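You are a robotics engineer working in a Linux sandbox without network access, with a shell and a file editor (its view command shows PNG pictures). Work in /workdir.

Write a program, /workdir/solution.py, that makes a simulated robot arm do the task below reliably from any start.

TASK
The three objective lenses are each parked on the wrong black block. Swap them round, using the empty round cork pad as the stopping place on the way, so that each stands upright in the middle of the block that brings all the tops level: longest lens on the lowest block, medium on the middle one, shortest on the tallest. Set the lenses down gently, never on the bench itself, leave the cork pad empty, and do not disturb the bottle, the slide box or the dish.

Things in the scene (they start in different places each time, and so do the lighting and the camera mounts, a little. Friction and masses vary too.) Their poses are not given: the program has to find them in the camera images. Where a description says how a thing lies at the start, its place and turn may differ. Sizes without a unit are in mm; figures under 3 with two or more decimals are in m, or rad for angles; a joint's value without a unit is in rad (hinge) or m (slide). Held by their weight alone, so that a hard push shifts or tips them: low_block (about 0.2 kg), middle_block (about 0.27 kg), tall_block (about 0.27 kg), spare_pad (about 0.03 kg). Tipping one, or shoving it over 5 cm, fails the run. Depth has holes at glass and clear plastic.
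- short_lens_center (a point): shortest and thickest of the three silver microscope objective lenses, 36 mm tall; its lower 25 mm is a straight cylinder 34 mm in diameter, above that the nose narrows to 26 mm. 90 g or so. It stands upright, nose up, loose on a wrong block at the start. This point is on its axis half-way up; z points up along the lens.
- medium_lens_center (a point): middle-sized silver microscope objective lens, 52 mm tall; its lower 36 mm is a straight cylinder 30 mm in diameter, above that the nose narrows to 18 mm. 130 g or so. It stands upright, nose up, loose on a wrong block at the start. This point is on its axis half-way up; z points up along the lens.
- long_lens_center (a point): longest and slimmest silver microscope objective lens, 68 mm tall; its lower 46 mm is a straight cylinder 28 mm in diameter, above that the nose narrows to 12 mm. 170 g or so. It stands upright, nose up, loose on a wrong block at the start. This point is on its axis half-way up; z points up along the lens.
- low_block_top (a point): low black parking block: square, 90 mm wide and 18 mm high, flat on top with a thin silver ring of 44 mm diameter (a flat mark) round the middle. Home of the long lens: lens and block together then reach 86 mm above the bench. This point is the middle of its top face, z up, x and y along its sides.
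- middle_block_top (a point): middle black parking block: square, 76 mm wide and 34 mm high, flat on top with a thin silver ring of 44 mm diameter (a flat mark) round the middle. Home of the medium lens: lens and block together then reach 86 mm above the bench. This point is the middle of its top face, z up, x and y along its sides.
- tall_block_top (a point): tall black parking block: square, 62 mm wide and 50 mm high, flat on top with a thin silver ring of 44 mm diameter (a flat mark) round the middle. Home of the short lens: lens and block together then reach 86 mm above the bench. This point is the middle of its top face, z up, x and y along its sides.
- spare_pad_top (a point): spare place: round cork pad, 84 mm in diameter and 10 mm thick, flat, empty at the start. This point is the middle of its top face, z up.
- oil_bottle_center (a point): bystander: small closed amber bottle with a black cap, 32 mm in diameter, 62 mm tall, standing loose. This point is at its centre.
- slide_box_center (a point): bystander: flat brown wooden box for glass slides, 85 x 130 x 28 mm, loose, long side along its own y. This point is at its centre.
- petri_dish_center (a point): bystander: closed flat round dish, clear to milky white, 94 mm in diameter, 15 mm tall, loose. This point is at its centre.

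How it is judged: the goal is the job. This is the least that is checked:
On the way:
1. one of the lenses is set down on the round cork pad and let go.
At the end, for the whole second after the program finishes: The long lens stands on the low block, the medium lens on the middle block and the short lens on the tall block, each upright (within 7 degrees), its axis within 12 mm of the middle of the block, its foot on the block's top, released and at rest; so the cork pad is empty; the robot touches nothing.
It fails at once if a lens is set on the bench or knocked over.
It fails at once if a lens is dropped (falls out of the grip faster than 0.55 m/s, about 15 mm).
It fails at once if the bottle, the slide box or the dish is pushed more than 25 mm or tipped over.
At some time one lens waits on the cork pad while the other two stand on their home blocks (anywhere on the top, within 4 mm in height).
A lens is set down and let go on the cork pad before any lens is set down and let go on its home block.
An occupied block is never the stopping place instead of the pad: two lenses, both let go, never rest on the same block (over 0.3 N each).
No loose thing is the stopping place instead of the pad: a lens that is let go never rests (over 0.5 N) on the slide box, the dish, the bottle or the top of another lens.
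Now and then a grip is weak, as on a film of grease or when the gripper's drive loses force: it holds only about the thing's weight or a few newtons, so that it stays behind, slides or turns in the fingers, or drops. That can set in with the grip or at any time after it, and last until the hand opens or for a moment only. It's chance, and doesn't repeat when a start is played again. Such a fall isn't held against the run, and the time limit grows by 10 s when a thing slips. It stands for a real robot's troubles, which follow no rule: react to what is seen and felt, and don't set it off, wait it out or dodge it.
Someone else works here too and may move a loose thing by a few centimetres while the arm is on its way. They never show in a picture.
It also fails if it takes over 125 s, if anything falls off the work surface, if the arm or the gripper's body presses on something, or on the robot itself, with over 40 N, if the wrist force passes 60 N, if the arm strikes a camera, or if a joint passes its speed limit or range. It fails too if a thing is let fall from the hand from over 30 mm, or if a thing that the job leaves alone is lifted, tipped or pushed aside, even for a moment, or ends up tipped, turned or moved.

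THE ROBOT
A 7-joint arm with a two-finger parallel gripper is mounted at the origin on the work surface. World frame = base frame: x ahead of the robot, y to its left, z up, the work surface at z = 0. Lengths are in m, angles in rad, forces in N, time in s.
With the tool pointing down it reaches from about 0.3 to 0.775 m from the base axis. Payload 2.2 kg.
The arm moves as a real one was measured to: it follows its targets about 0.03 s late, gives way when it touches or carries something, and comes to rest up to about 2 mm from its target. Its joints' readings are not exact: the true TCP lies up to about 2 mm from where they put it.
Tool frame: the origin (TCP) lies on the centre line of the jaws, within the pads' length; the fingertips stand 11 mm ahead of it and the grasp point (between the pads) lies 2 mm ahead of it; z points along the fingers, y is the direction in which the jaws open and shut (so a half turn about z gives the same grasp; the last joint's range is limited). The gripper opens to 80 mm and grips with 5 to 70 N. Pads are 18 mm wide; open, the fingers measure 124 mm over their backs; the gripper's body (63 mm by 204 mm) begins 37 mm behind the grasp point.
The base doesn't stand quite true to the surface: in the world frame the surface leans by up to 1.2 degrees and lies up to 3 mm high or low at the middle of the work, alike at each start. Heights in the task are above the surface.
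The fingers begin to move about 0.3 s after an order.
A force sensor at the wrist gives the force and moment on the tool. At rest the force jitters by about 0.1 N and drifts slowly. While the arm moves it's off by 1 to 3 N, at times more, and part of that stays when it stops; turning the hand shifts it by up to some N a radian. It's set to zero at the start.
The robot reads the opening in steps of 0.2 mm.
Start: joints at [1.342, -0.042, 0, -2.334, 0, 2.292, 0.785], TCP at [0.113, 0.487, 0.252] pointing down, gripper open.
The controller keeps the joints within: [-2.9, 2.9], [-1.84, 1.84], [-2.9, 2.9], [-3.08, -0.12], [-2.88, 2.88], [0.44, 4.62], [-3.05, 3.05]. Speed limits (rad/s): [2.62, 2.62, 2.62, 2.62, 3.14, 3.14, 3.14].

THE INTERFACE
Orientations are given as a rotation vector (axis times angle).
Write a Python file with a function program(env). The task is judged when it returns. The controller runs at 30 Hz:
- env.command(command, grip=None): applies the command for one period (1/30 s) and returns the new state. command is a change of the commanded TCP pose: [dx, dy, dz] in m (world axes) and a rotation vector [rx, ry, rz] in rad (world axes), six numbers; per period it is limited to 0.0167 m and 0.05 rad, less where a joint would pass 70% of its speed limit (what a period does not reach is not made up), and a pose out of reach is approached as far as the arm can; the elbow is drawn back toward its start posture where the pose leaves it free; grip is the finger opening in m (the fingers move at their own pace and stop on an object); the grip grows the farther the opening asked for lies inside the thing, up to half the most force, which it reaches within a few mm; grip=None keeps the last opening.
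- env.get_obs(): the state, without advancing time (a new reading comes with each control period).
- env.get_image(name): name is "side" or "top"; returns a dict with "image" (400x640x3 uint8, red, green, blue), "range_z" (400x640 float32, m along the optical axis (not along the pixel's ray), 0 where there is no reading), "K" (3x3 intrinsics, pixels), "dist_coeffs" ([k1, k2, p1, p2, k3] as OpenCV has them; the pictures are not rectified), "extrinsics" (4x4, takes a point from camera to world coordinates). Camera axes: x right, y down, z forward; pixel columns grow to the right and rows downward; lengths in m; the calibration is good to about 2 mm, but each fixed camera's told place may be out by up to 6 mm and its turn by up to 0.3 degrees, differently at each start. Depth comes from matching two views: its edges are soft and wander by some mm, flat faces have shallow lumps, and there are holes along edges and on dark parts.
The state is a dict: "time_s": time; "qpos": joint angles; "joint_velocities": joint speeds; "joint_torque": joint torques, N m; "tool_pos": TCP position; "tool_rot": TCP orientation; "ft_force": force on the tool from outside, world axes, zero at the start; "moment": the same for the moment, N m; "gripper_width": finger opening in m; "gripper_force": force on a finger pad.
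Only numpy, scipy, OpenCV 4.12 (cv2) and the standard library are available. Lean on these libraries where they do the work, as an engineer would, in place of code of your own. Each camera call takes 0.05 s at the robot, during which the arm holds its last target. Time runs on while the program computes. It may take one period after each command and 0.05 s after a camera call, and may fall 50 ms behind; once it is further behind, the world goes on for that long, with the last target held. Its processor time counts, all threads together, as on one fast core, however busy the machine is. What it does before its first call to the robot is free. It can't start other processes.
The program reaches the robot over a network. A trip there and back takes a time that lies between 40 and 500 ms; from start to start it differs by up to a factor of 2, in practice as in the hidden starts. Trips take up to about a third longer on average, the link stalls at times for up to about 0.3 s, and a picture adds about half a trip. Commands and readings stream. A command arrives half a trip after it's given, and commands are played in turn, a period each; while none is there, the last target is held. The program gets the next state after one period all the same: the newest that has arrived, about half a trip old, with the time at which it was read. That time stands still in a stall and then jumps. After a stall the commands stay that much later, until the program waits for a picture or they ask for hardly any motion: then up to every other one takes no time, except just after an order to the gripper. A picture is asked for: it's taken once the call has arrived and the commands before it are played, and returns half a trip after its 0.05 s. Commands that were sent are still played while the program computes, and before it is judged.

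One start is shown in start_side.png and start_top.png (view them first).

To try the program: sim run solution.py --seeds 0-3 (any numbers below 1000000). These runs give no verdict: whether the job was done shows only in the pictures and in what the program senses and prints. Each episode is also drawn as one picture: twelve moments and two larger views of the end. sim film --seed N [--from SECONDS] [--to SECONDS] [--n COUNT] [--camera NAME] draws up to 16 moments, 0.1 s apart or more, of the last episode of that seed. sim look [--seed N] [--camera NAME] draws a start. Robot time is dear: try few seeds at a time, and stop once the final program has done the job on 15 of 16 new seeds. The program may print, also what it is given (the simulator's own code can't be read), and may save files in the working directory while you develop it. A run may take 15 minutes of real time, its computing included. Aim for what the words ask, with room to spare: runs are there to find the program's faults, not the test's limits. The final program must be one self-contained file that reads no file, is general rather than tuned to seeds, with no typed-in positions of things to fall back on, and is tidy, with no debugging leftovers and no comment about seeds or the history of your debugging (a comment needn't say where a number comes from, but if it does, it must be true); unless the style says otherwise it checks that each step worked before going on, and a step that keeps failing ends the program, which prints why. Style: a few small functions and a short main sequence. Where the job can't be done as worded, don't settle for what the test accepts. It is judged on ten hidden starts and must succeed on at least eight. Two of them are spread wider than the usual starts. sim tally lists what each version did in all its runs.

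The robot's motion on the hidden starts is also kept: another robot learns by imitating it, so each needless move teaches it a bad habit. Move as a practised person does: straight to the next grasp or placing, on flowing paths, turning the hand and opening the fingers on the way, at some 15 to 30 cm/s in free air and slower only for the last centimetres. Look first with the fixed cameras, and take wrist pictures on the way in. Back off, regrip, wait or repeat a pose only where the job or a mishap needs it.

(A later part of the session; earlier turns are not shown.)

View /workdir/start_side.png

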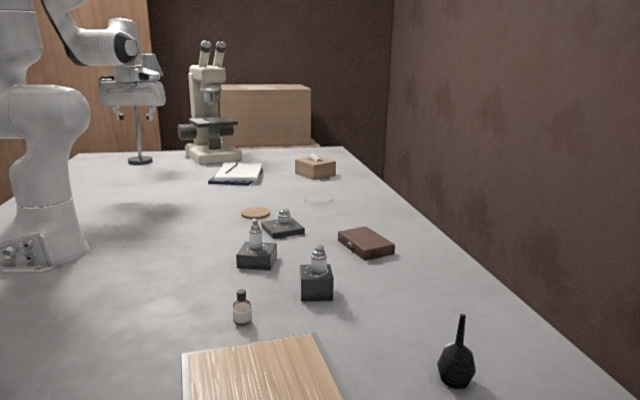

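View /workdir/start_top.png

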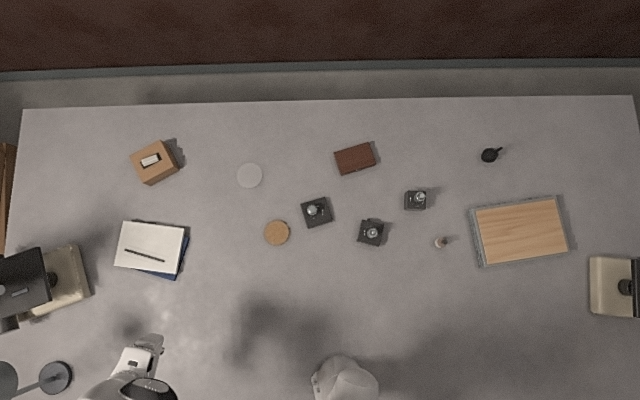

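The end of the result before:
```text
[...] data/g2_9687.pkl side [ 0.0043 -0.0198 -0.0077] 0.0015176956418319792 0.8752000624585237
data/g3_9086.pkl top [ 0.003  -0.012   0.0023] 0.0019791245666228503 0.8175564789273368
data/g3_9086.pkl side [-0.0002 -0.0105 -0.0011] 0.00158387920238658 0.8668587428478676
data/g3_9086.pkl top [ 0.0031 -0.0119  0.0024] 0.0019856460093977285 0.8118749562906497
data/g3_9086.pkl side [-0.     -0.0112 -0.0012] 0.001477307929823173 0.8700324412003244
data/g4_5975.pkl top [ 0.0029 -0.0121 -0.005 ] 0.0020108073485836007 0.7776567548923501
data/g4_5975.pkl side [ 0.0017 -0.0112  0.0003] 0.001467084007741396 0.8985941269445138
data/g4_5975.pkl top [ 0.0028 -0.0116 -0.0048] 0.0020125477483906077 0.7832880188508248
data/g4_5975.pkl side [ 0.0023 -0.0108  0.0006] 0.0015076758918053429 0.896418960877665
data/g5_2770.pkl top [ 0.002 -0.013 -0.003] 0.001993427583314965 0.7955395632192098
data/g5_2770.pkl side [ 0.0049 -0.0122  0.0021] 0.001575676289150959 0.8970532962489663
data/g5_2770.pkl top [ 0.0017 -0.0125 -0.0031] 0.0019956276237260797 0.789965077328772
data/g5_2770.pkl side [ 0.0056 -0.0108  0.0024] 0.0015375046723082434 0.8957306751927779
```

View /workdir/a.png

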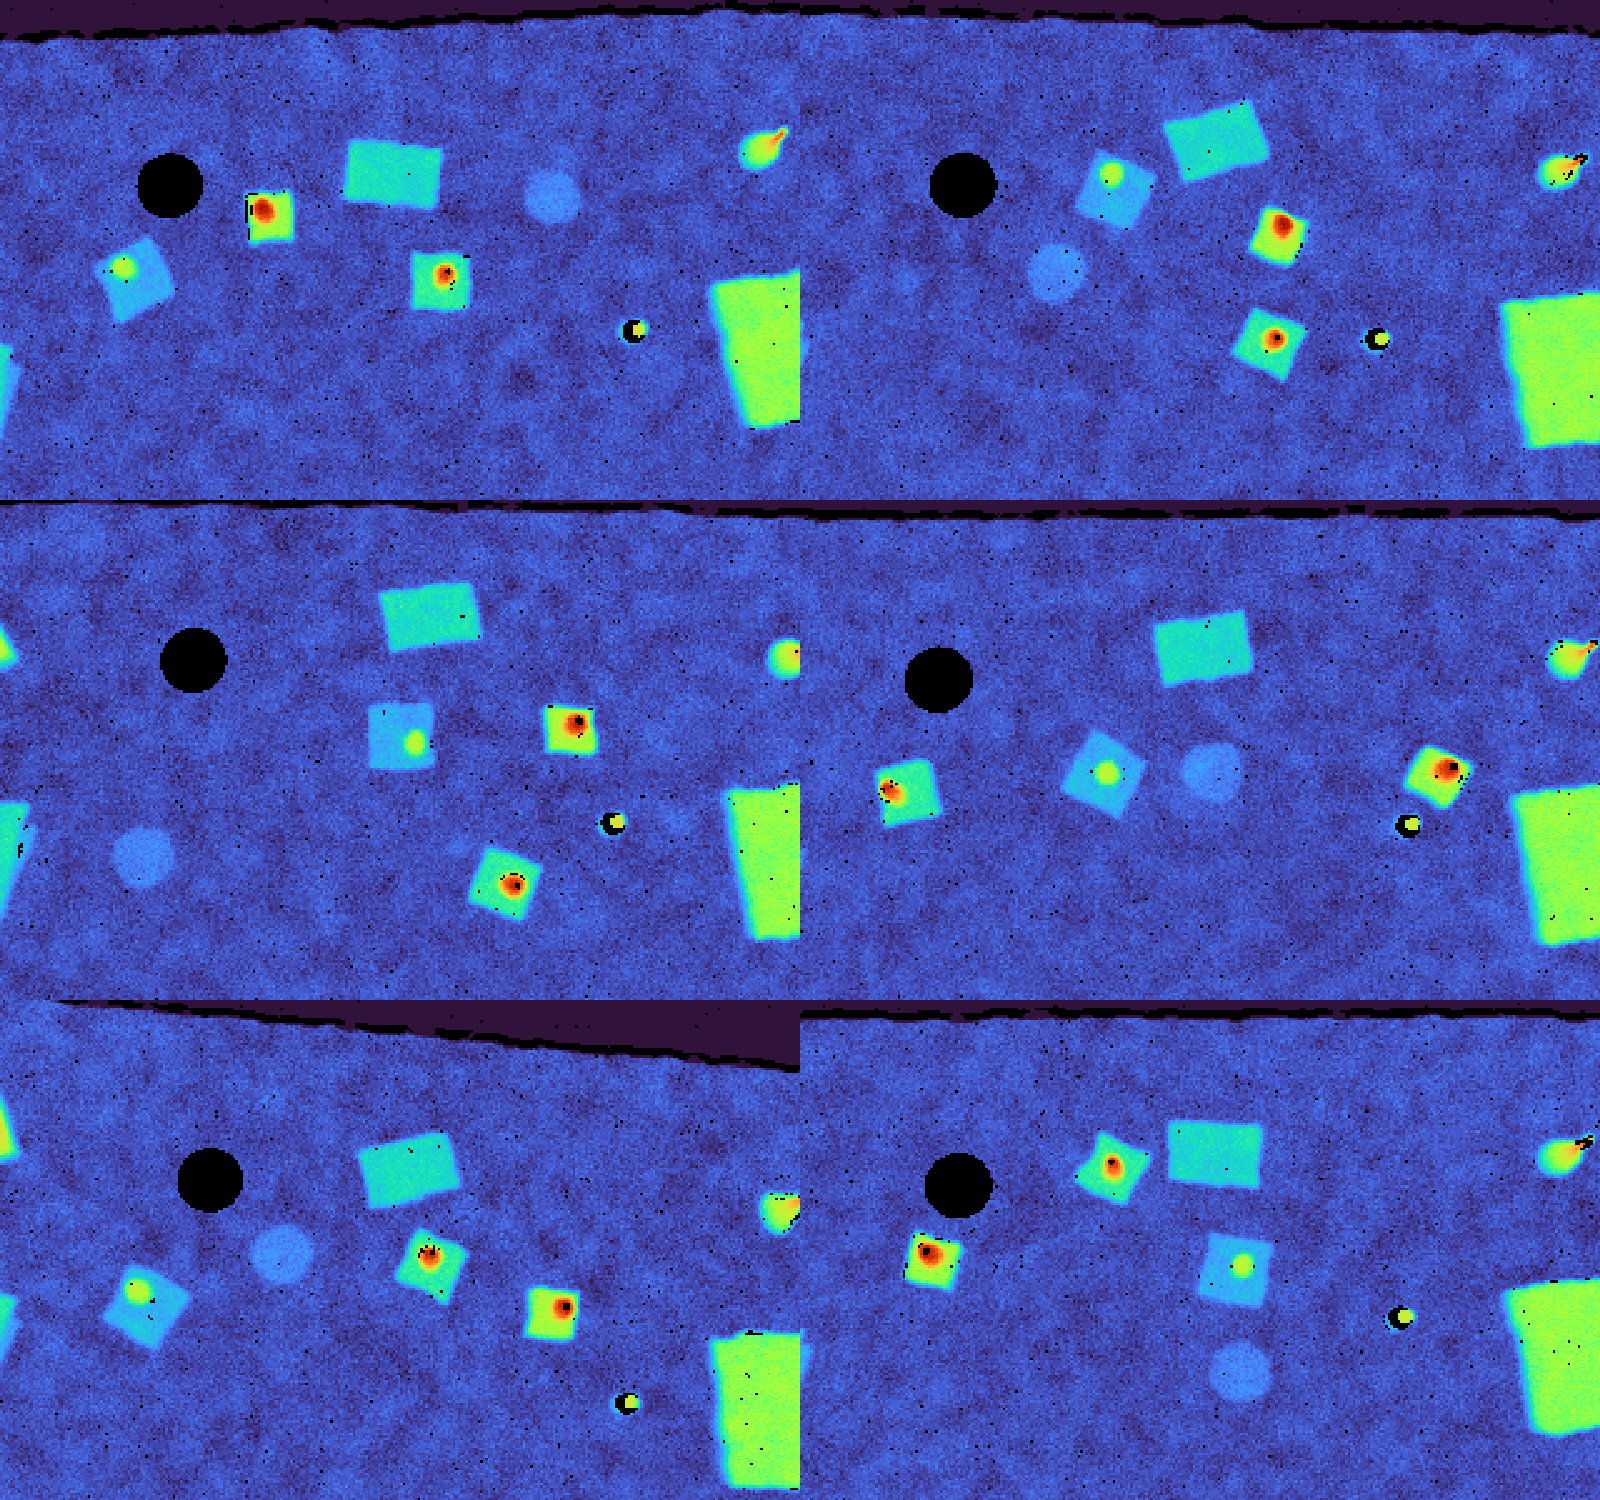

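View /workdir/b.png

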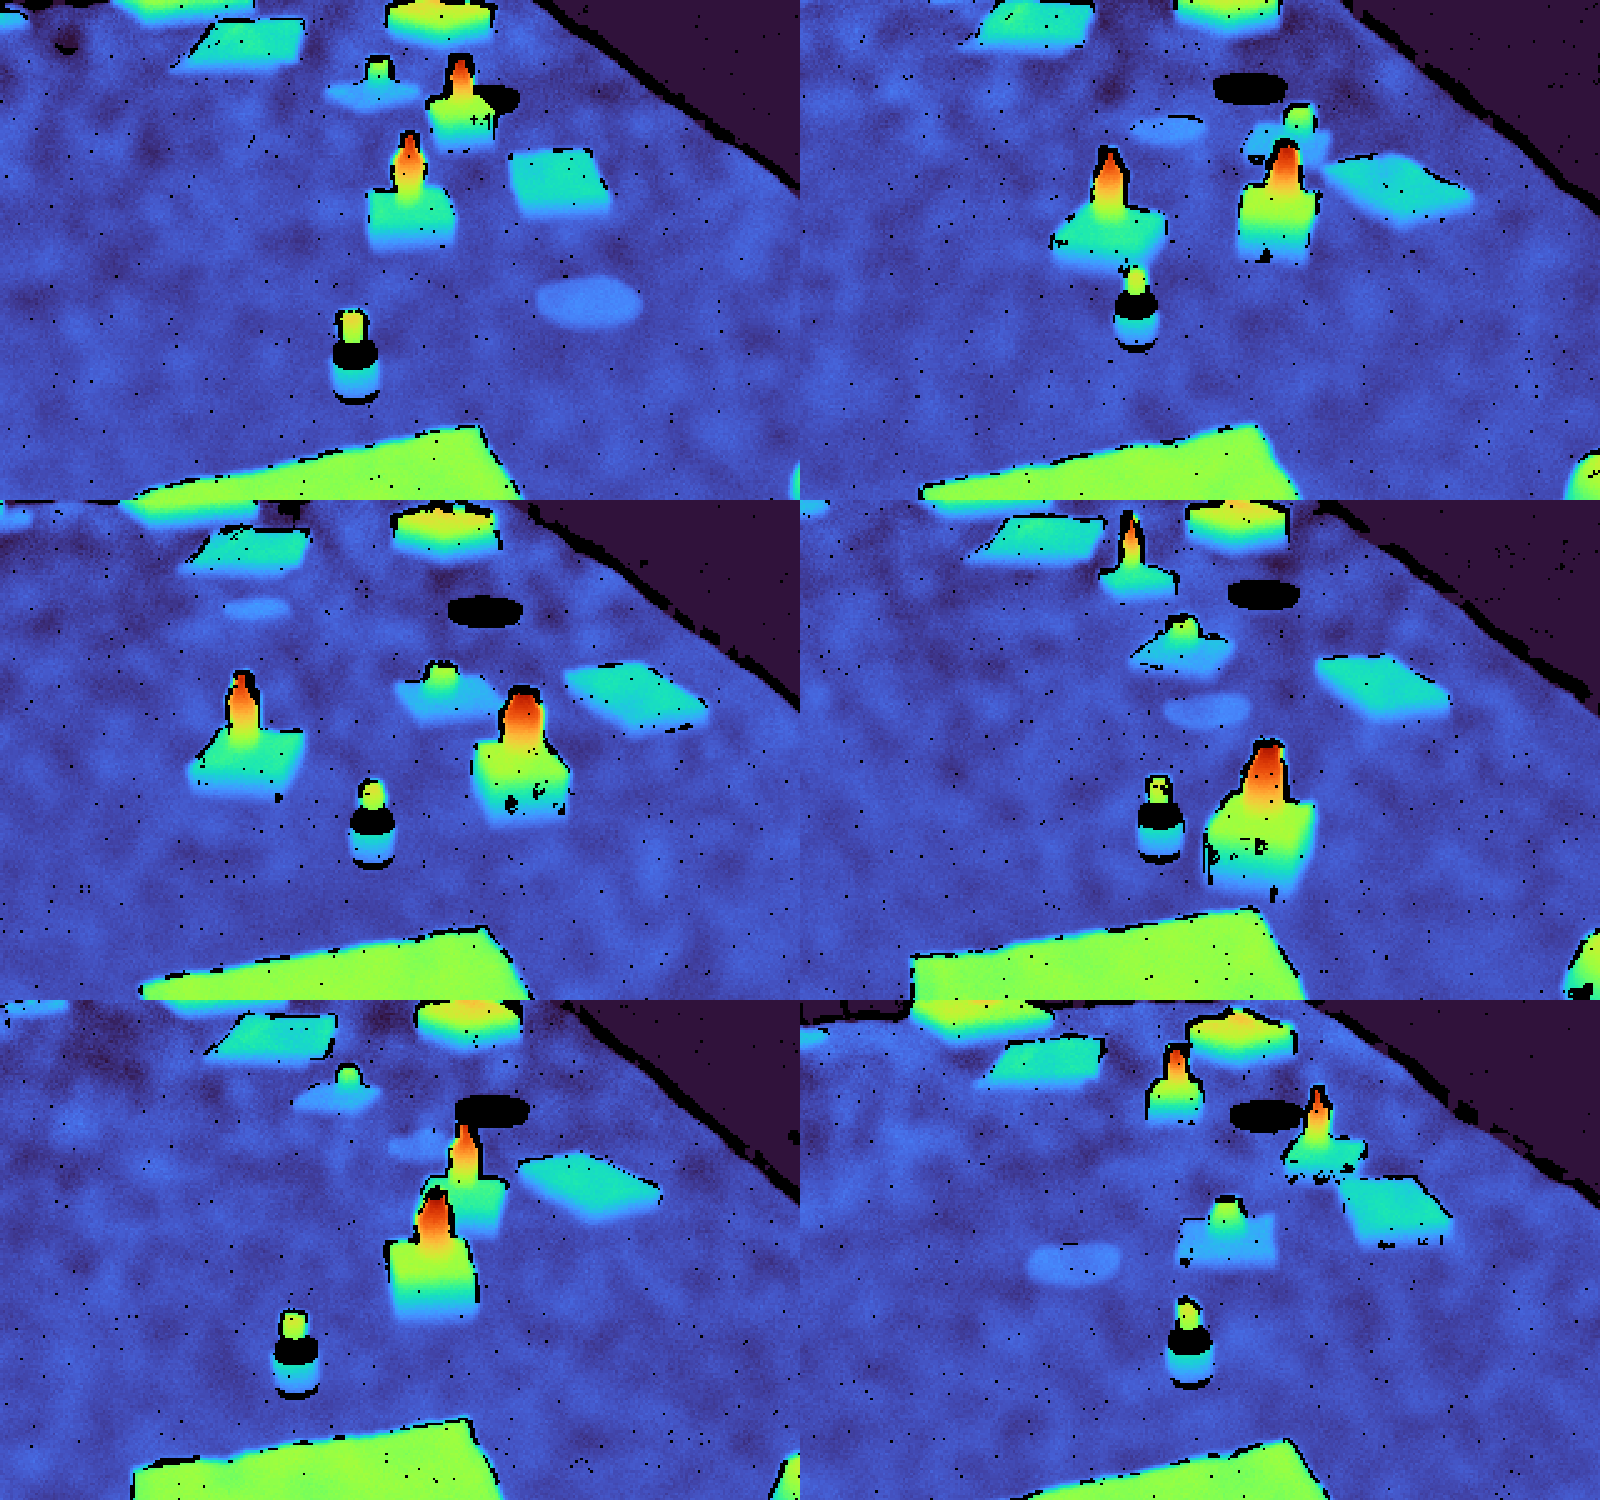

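```bash
cd /workdir; cat > grab2.py <<'E'
import pickle, os, numpy as np
from scipy.spatial.transform import Rotation as R
def program(env):
    o=env.get_obs(); ims=[];log=[]
    def snap():
        for n in ("side","top"): ims.append((n,env.get_image(n),env.get_obs()))
    snap()
    p=o['tool_pos'].copy(); r=R.from_rotvec(o['tool_rot'])
    for x,y,z,yaw,g in [(.45,.25,.16,60,.08),(.55,0,.16,0,.03),(.45,-.2,.16,-30,.06),(.5,-.05,.16,90,.06)]:
        q=np.array([x,y,z]); r2=R.from_euler('xz',[180,yaw],degrees=True); w=(r2*r.inv()).as_rotvec()
        n=int(30*max(np.linalg.norm(q-p)/.2,np.linalg.norm(w)/.75)); t=np.linspace(0,1,n+1); s=t**3*(10-15*t+6*t*t)
        for d,ss in zip(np.diff(s),s[1:]): log.append((p+ss*(q-p),env.command(np.r_[(q-p)*d,w*d],g)))
        p,r=q,r2; snap()
        for k in range(3): log.append((p,env.command(np.zeros(6))))
    pickle.dump((ims,log),open("/workdir/data/h%d.pkl"%(int(ims[0][1]["image"].sum())%10000),"wb"))
E
sim run grab2.py --seeds 6-8; cat > v2.py <<'E'
import pickle,glob,cv2,numpy as np
from scipy.spatial.transform import Rotation as R
np.set_printoptions(precision=4,suppress=True,linewidth=160)
def cloud(d):
    u,v=np.meshgrid(np.arange(640.),np.arange(400.))
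    r=cv2.undistortPoints(np.dstack([u,v]).reshape(-1,1,2),d['K'],np.array(d['dist_coeffs'])).reshape(400,640,2)
    P=np.dstack([r,np.ones((400,640))])*d['range_z'][...,None]
    E=d['extrinsics'];return P@E[:3,:3].T+E[:3,3]
if __name__=='__main__':
  f=sorted(glob.glob('data/h*.pkl'))[0]
  ims,log=pickle.load(open(f,'rb'))
  for p,o in log[::3]: print(round(o['time_s'],3),(o['tool_pos']-p)*1000,o['ft_force'],o['gripper_width'])
  cv2.imwrite('a.png',np.vstack([np.hstack([ims[i][1]['image'],ims[i+1][1]['image']]) for i in (2,4,6,8)])[...,::-1])
  rows=[]
  for n,d,o in ims[::2]:
    P=cloud(d).reshape(-1,3);Q=R.from_rotvec(o['tool_rot']).inv().apply(P-o['tool_pos']);m=(abs(Q[:,0])<.08)&(abs(Q[:,1])<.12)&(Q[:,2]<.03)&(Q[:,2]>-.22);Q=Q[m]
    im=np.zeros((1150,380,3),'u1')
    for q in Q:
        im[int(340+q[2]*1500),int(190+q[0]*1500)]=255; im[int(730+q[2]*1500),int(190+q[1]*1500)]=255
        if -.2<q[2]<-.165: im[int(960+q[0]*1500),int(190+q[1]*1500)]=(0,255,0)
        if -.15<q[2]<-.12: im[int(960+q[0]*1500),int(190+q[1]*1500)]=(0,0,255)
        if -.09<q[2]<-.05: im[int(960+q[0]*1500),int(190+q[1]*1500)]=(255,255,0)
    rows.append(cv2.dilate(im,np.ones((2,2))))
  cv2.imwrite('b.png',np.hstack(rows))
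E
python3 v2.py
```

View /workdir/a.png

View /workdir/b.png

```text
seed 6: ran (10.66 s)
  peaks (forces smoothed over 0.04 s; joint_speed as a share of its limit): {'wrist_N': 6.91, 'joint_speed': 0.37}
seed 7: ran (10.4 s)
  peaks (forces smoothed over 0.04 s; joint_speed as a share of its limit): {'wrist_N': 2.15, 'joint_speed': 0.37}
seed 8: ran (10.44 s)
  peaks (forces smoothed over 0.04 s; joint_speed as a share of its limit): {'wrist_N': 2.15, 'joint_speed': 0.37}; upsets: ['spare_pad was moved 16 mm at 1.6 s']
seed 6 drawn, picture: /workdir/pics/film_9_6.png
seed 7 drawn, picture: /workdir/pics/film_9_7.png
seed 8 drawn, picture: /workdir/pics/film_9_8.png
3 run
0.275 [-0.013   0.0136  0.0094] [-0.1216 -0.1326  0.0642] 0.080523
0.375 [-0.7804  0.5531  0.2201] [ 0.0747  0.0366 -0.2611] 0.080523
0.475 [-3.6696  2.6502  1.0342] [-0.5725  0.5169  0.066 ] 0.080523
0.575 [-7.4291  5.6362  1.8551] [-1.1243  0.4402  0.6175] 0.080523
0.675 [-10.6588   8.4664   2.5393] [-1.4379  0.9867 -0.3978] 0.080109
0.775 [-14.0088  10.9491   3.6756] [-0.9352  0.3624 -0.102 ] 0.080109
0.875 [-17.5172  13.3328   4.9031] [-1.0767  1.0898 -0.281 ] 0.079902
0.975 [-20.4679  15.4256   5.7655] [-1.1123 -0.1142  0.2169] 0.079902
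1.075 [-22.6593  16.9383   6.3655] [-1.5405  0.1724 -0.7459] 0.079902
1.175 [-24.2349  17.7568   6.9516] [-0.4432  0.4099 -0.2054] 0.079902
1.275 [-25.488   17.4304   8.1682] [0.1411 0.6165 0.3323] 0.079902
1.375 [-25.6467  16.8319   8.5576] [-1.0189 -0.6938 -0.2922] 0.079902
1.475 [-24.7084  15.4574   7.4679] [0.0872 0.7387 0.0366] 0.079902
1.575 [-23.2651  13.6548   6.4044] [ 0.0235 -1.8269 -0.1163] 0.079902
1.675 [-20.8038  12.0387   6.0325] [-1.269  -1.668   0.4855] 0.079902
1.775 [-17.6444   9.966    5.2099] [ 0.6467 -1.8594  0.5453] 0.079902
1.867 [-15.6463   8.6911   4.3778] [-0.4562 -0.7505 -0.2288] 0.079902
1.975 [-10.4023   5.3128   2.7889] [ 1.655  -0.2153 -0.5392] 0.079902
2.075 [-6.5902  2.7753  1.9068] [ 1.1967 -0.5102 -0.221 ] 0.079902
2.175 [-3.4096  0.7549  1.1666] [ 0.4367 -0.4755 -0.4819] 0.079902
2.275 [-1.4139 -0.2318  0.5887] [-0.0359 -0.0813 -0.037 ] 0.079902
2.642 [-1.0256  0.1651  0.2813] [-0.0017 -0.0281 -0.2516] 0.079902
2.742 [-1.1004  0.3248  0.2345] [0.4263 0.0505 0.0154] 0.079902
2.842 [-1.8983  2.4274  0.0823] [-0.0736  0.1222 -0.0217] 0.079902
2.942 [-3.8498  8.0353 -0.0471] [-0.6388  0.5713 -0.1067] 0.079902
3.042 [-5.8976 15.5651 -0.11  ] [-0.3024  1.3914  0.2439] 0.079902
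3.142 [-7.8281 22.0005 -0.505 ] [ 0.3104  1.35   -0.5556] 0.075348
3.242 [-9.4404 25.6328 -0.4456] [-0.3033  0.1601 -0.2762] 0.065826
3.342 [-10.8964  27.6839   0.1096] [-0.2571  0.9385  0.0949] 0.056096999999999994
3.442 [-12.6843  27.6458   0.8988] [-0.9177  0.6989  1.6499] 0.045953999999999995
3.542 [-12.2906  25.3234   1.1007] [0.2713 0.8214 0.2892] 0.036018
3.642 [-10.7188  21.2034   0.4133] [ 0.2407  0.1041 -1.1149] 0.030843
3.742 [-8.2724 15.7987  0.2079] [-0.1234 -0.8031  0.3942] 0.030015
3.842 [-5.5934  9.6029  0.3602] [-0.299  -2.1023  0.5932] 0.030015
3.942 [-2.9758  3.5274  0.3946] [ 0.34   -2.3646  0.364 ] 0.030015
4.042 [-1.0235 -0.307   0.3371] [ 0.5013 -1.0742 -0.5183] 0.030015
4.408 [-0.5012  1.0532 -0.1928] [-0.3474 -0.9201 -0.0267] 0.030015
4.508 [-0.2535  1.51   -0.3835] [-0.1394 -0.8046 -0.2417] 0.030015
4.608 [ 2.2932  6.0828 -0.7646] [-0.7101  0.2777 -0.4644] 0.030015
4.708 [ 7.86   14.8458 -0.7219] [1.1266 0.7205 0.689 ] 0.030015
4.808 [12.4299 23.2803 -0.8179] [0.3655 2.3147 0.5355] 0.030222
4.908 [15.2887 27.7363 -0.6041] [ 0.1372  0.4168 -0.188 ] 0.036846
5.008 [15.8418 28.5452 -0.2097] [-0.1891  0.6143  0.4861] 0.046575
5.108 [14.4626 26.5634  0.1104] [ 0.1465 -0.3605 -0.1924] 0.056304
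5.208 [11.3118 21.3875  0.2184] [ 0.0263 -1.9132 -0.427 ] 0.059615999999999995
5.308 [ 7.0955 13.8292  0.2617] [-1.4441 -3.0361 -0.6423] 0.06003
5.408 [2.9888 6.0108 0.2677] [-0.8065 -2.3694 -0.0499] 0.06003
5.508 [0.023  0.0592 0.2108] [-1.1934 -1.7235  0.5803] 0.06003
5.875 [ 0.5168  1.0485 -0.0801] [-0.3418 -0.6627  0.0789] 0.06003
5.975 [ 0.4819  0.9814 -0.1371] [-0.5022 -0.909  -0.089 ] 0.06003
6.075 [ 0.4086  0.6893 -0.188 ] [-0.3485 -0.863  -0.0607] 0.06003
6.175 [ 0.1671 -0.1097 -0.1095] [-0.617  -0.7939 -0.1268] 0.06003
6.275 [ 0.0954 -0.599  -0.0382] [-0.5676 -0.6395  0.515 ] 0.06003
6.375 [-0.0824 -1.1709 -0.088 ] [-0.6553 -0.9824 -0.1376] 0.06003
6.467 [-0.5184 -2.4685 -0.1154] [-0.4286 -0.9866  0.2415] 0.06003
6.575 [-0.7486 -3.1137 -0.0957] [-0.4728 -1.2695  0.0501] 0.06003
6.675 [-0.9896 -3.8341 -0.0891] [-0.2902 -1.4875  0.1479] 0.06003
6.767 [-1.4373 -5.1222 -0.1202] [-0.3533 -1.6161  0.2356] 0.06003
6.875 [-1.521  -5.2605 -0.144 ] [-0.1586 -1.7837 -0.0551] 0.06003
6.975 [-1.7461 -5.7938 -0.1513] [-0.8774 -1.4054  1.3489] 0.06003
7.075 [-1.9331 -6.1735 -0.1684] [-0.4682 -0.9628  0.3084] 0.06003
7.175 [-2.1717 -6.3936 -0.2362] [-0.159  -0.8598  0.5038] 0.06003
7.275 [-2.5567 -6.4154 -0.3772] [ 0.7256 -0.5914  1.0071] 0.06003
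7.375 [-3.0668 -6.2301 -0.4969] [-0.3821 -0.4182  0.2234] 0.06003
7.475 [-3.3264 -5.9566 -0.2046] [-0.0119 -0.4291 -0.5901] 0.06003
7.575 [-3.3581 -5.6035  0.4033] [ 0.1563 -0.3015  0.0884] 0.06003
7.675 [-3.3894 -5.1577  0.5443] [ 0.62    0.2963 -0.6313] 0.06003
7.775 [-3.1137 -4.642   0.1898] [ 0.6887 -0.1429 -0.1718] 0.06003
7.875 [-2.7871 -4.0139  0.0063] [0.3381 0.1176 0.6943] 0.06003
7.975 [-2.551  -3.2879  0.1298] [-0.2916 -0.1798  1.092 ] 0.06003
8.075 [-2.2885 -2.5071  0.2303] [-0.4912  0.5448  0.5362] 0.06003
8.175 [-1.9937 -1.7404  0.1577] [-0.5247  0.2479 -0.6058] 0.06003
8.275 [-1.6755 -1.0184  0.1035] [-0.037  -0.0773 -0.3237] 0.06003
8.375 [-1.3965 -0.3717  0.1296] [-0.0544  0.0441 -0.8749] 0.06003
8.475 [-1.1725  0.1446  0.158 ] [-0.1613  0.3159 -0.1204] 0.06003
8.575 [-1.0136  0.4676  0.1451] [-0.0601 -0.1134  0.1722] 0.06003
8.675 [-0.928   0.5418  0.1456] [ 0.0206 -0.1035  0.0424] 0.06003
9.042 [-0.9301  0.5426  0.1406] [-0.2049 -0.1227  0.303 ] 0.06003
```

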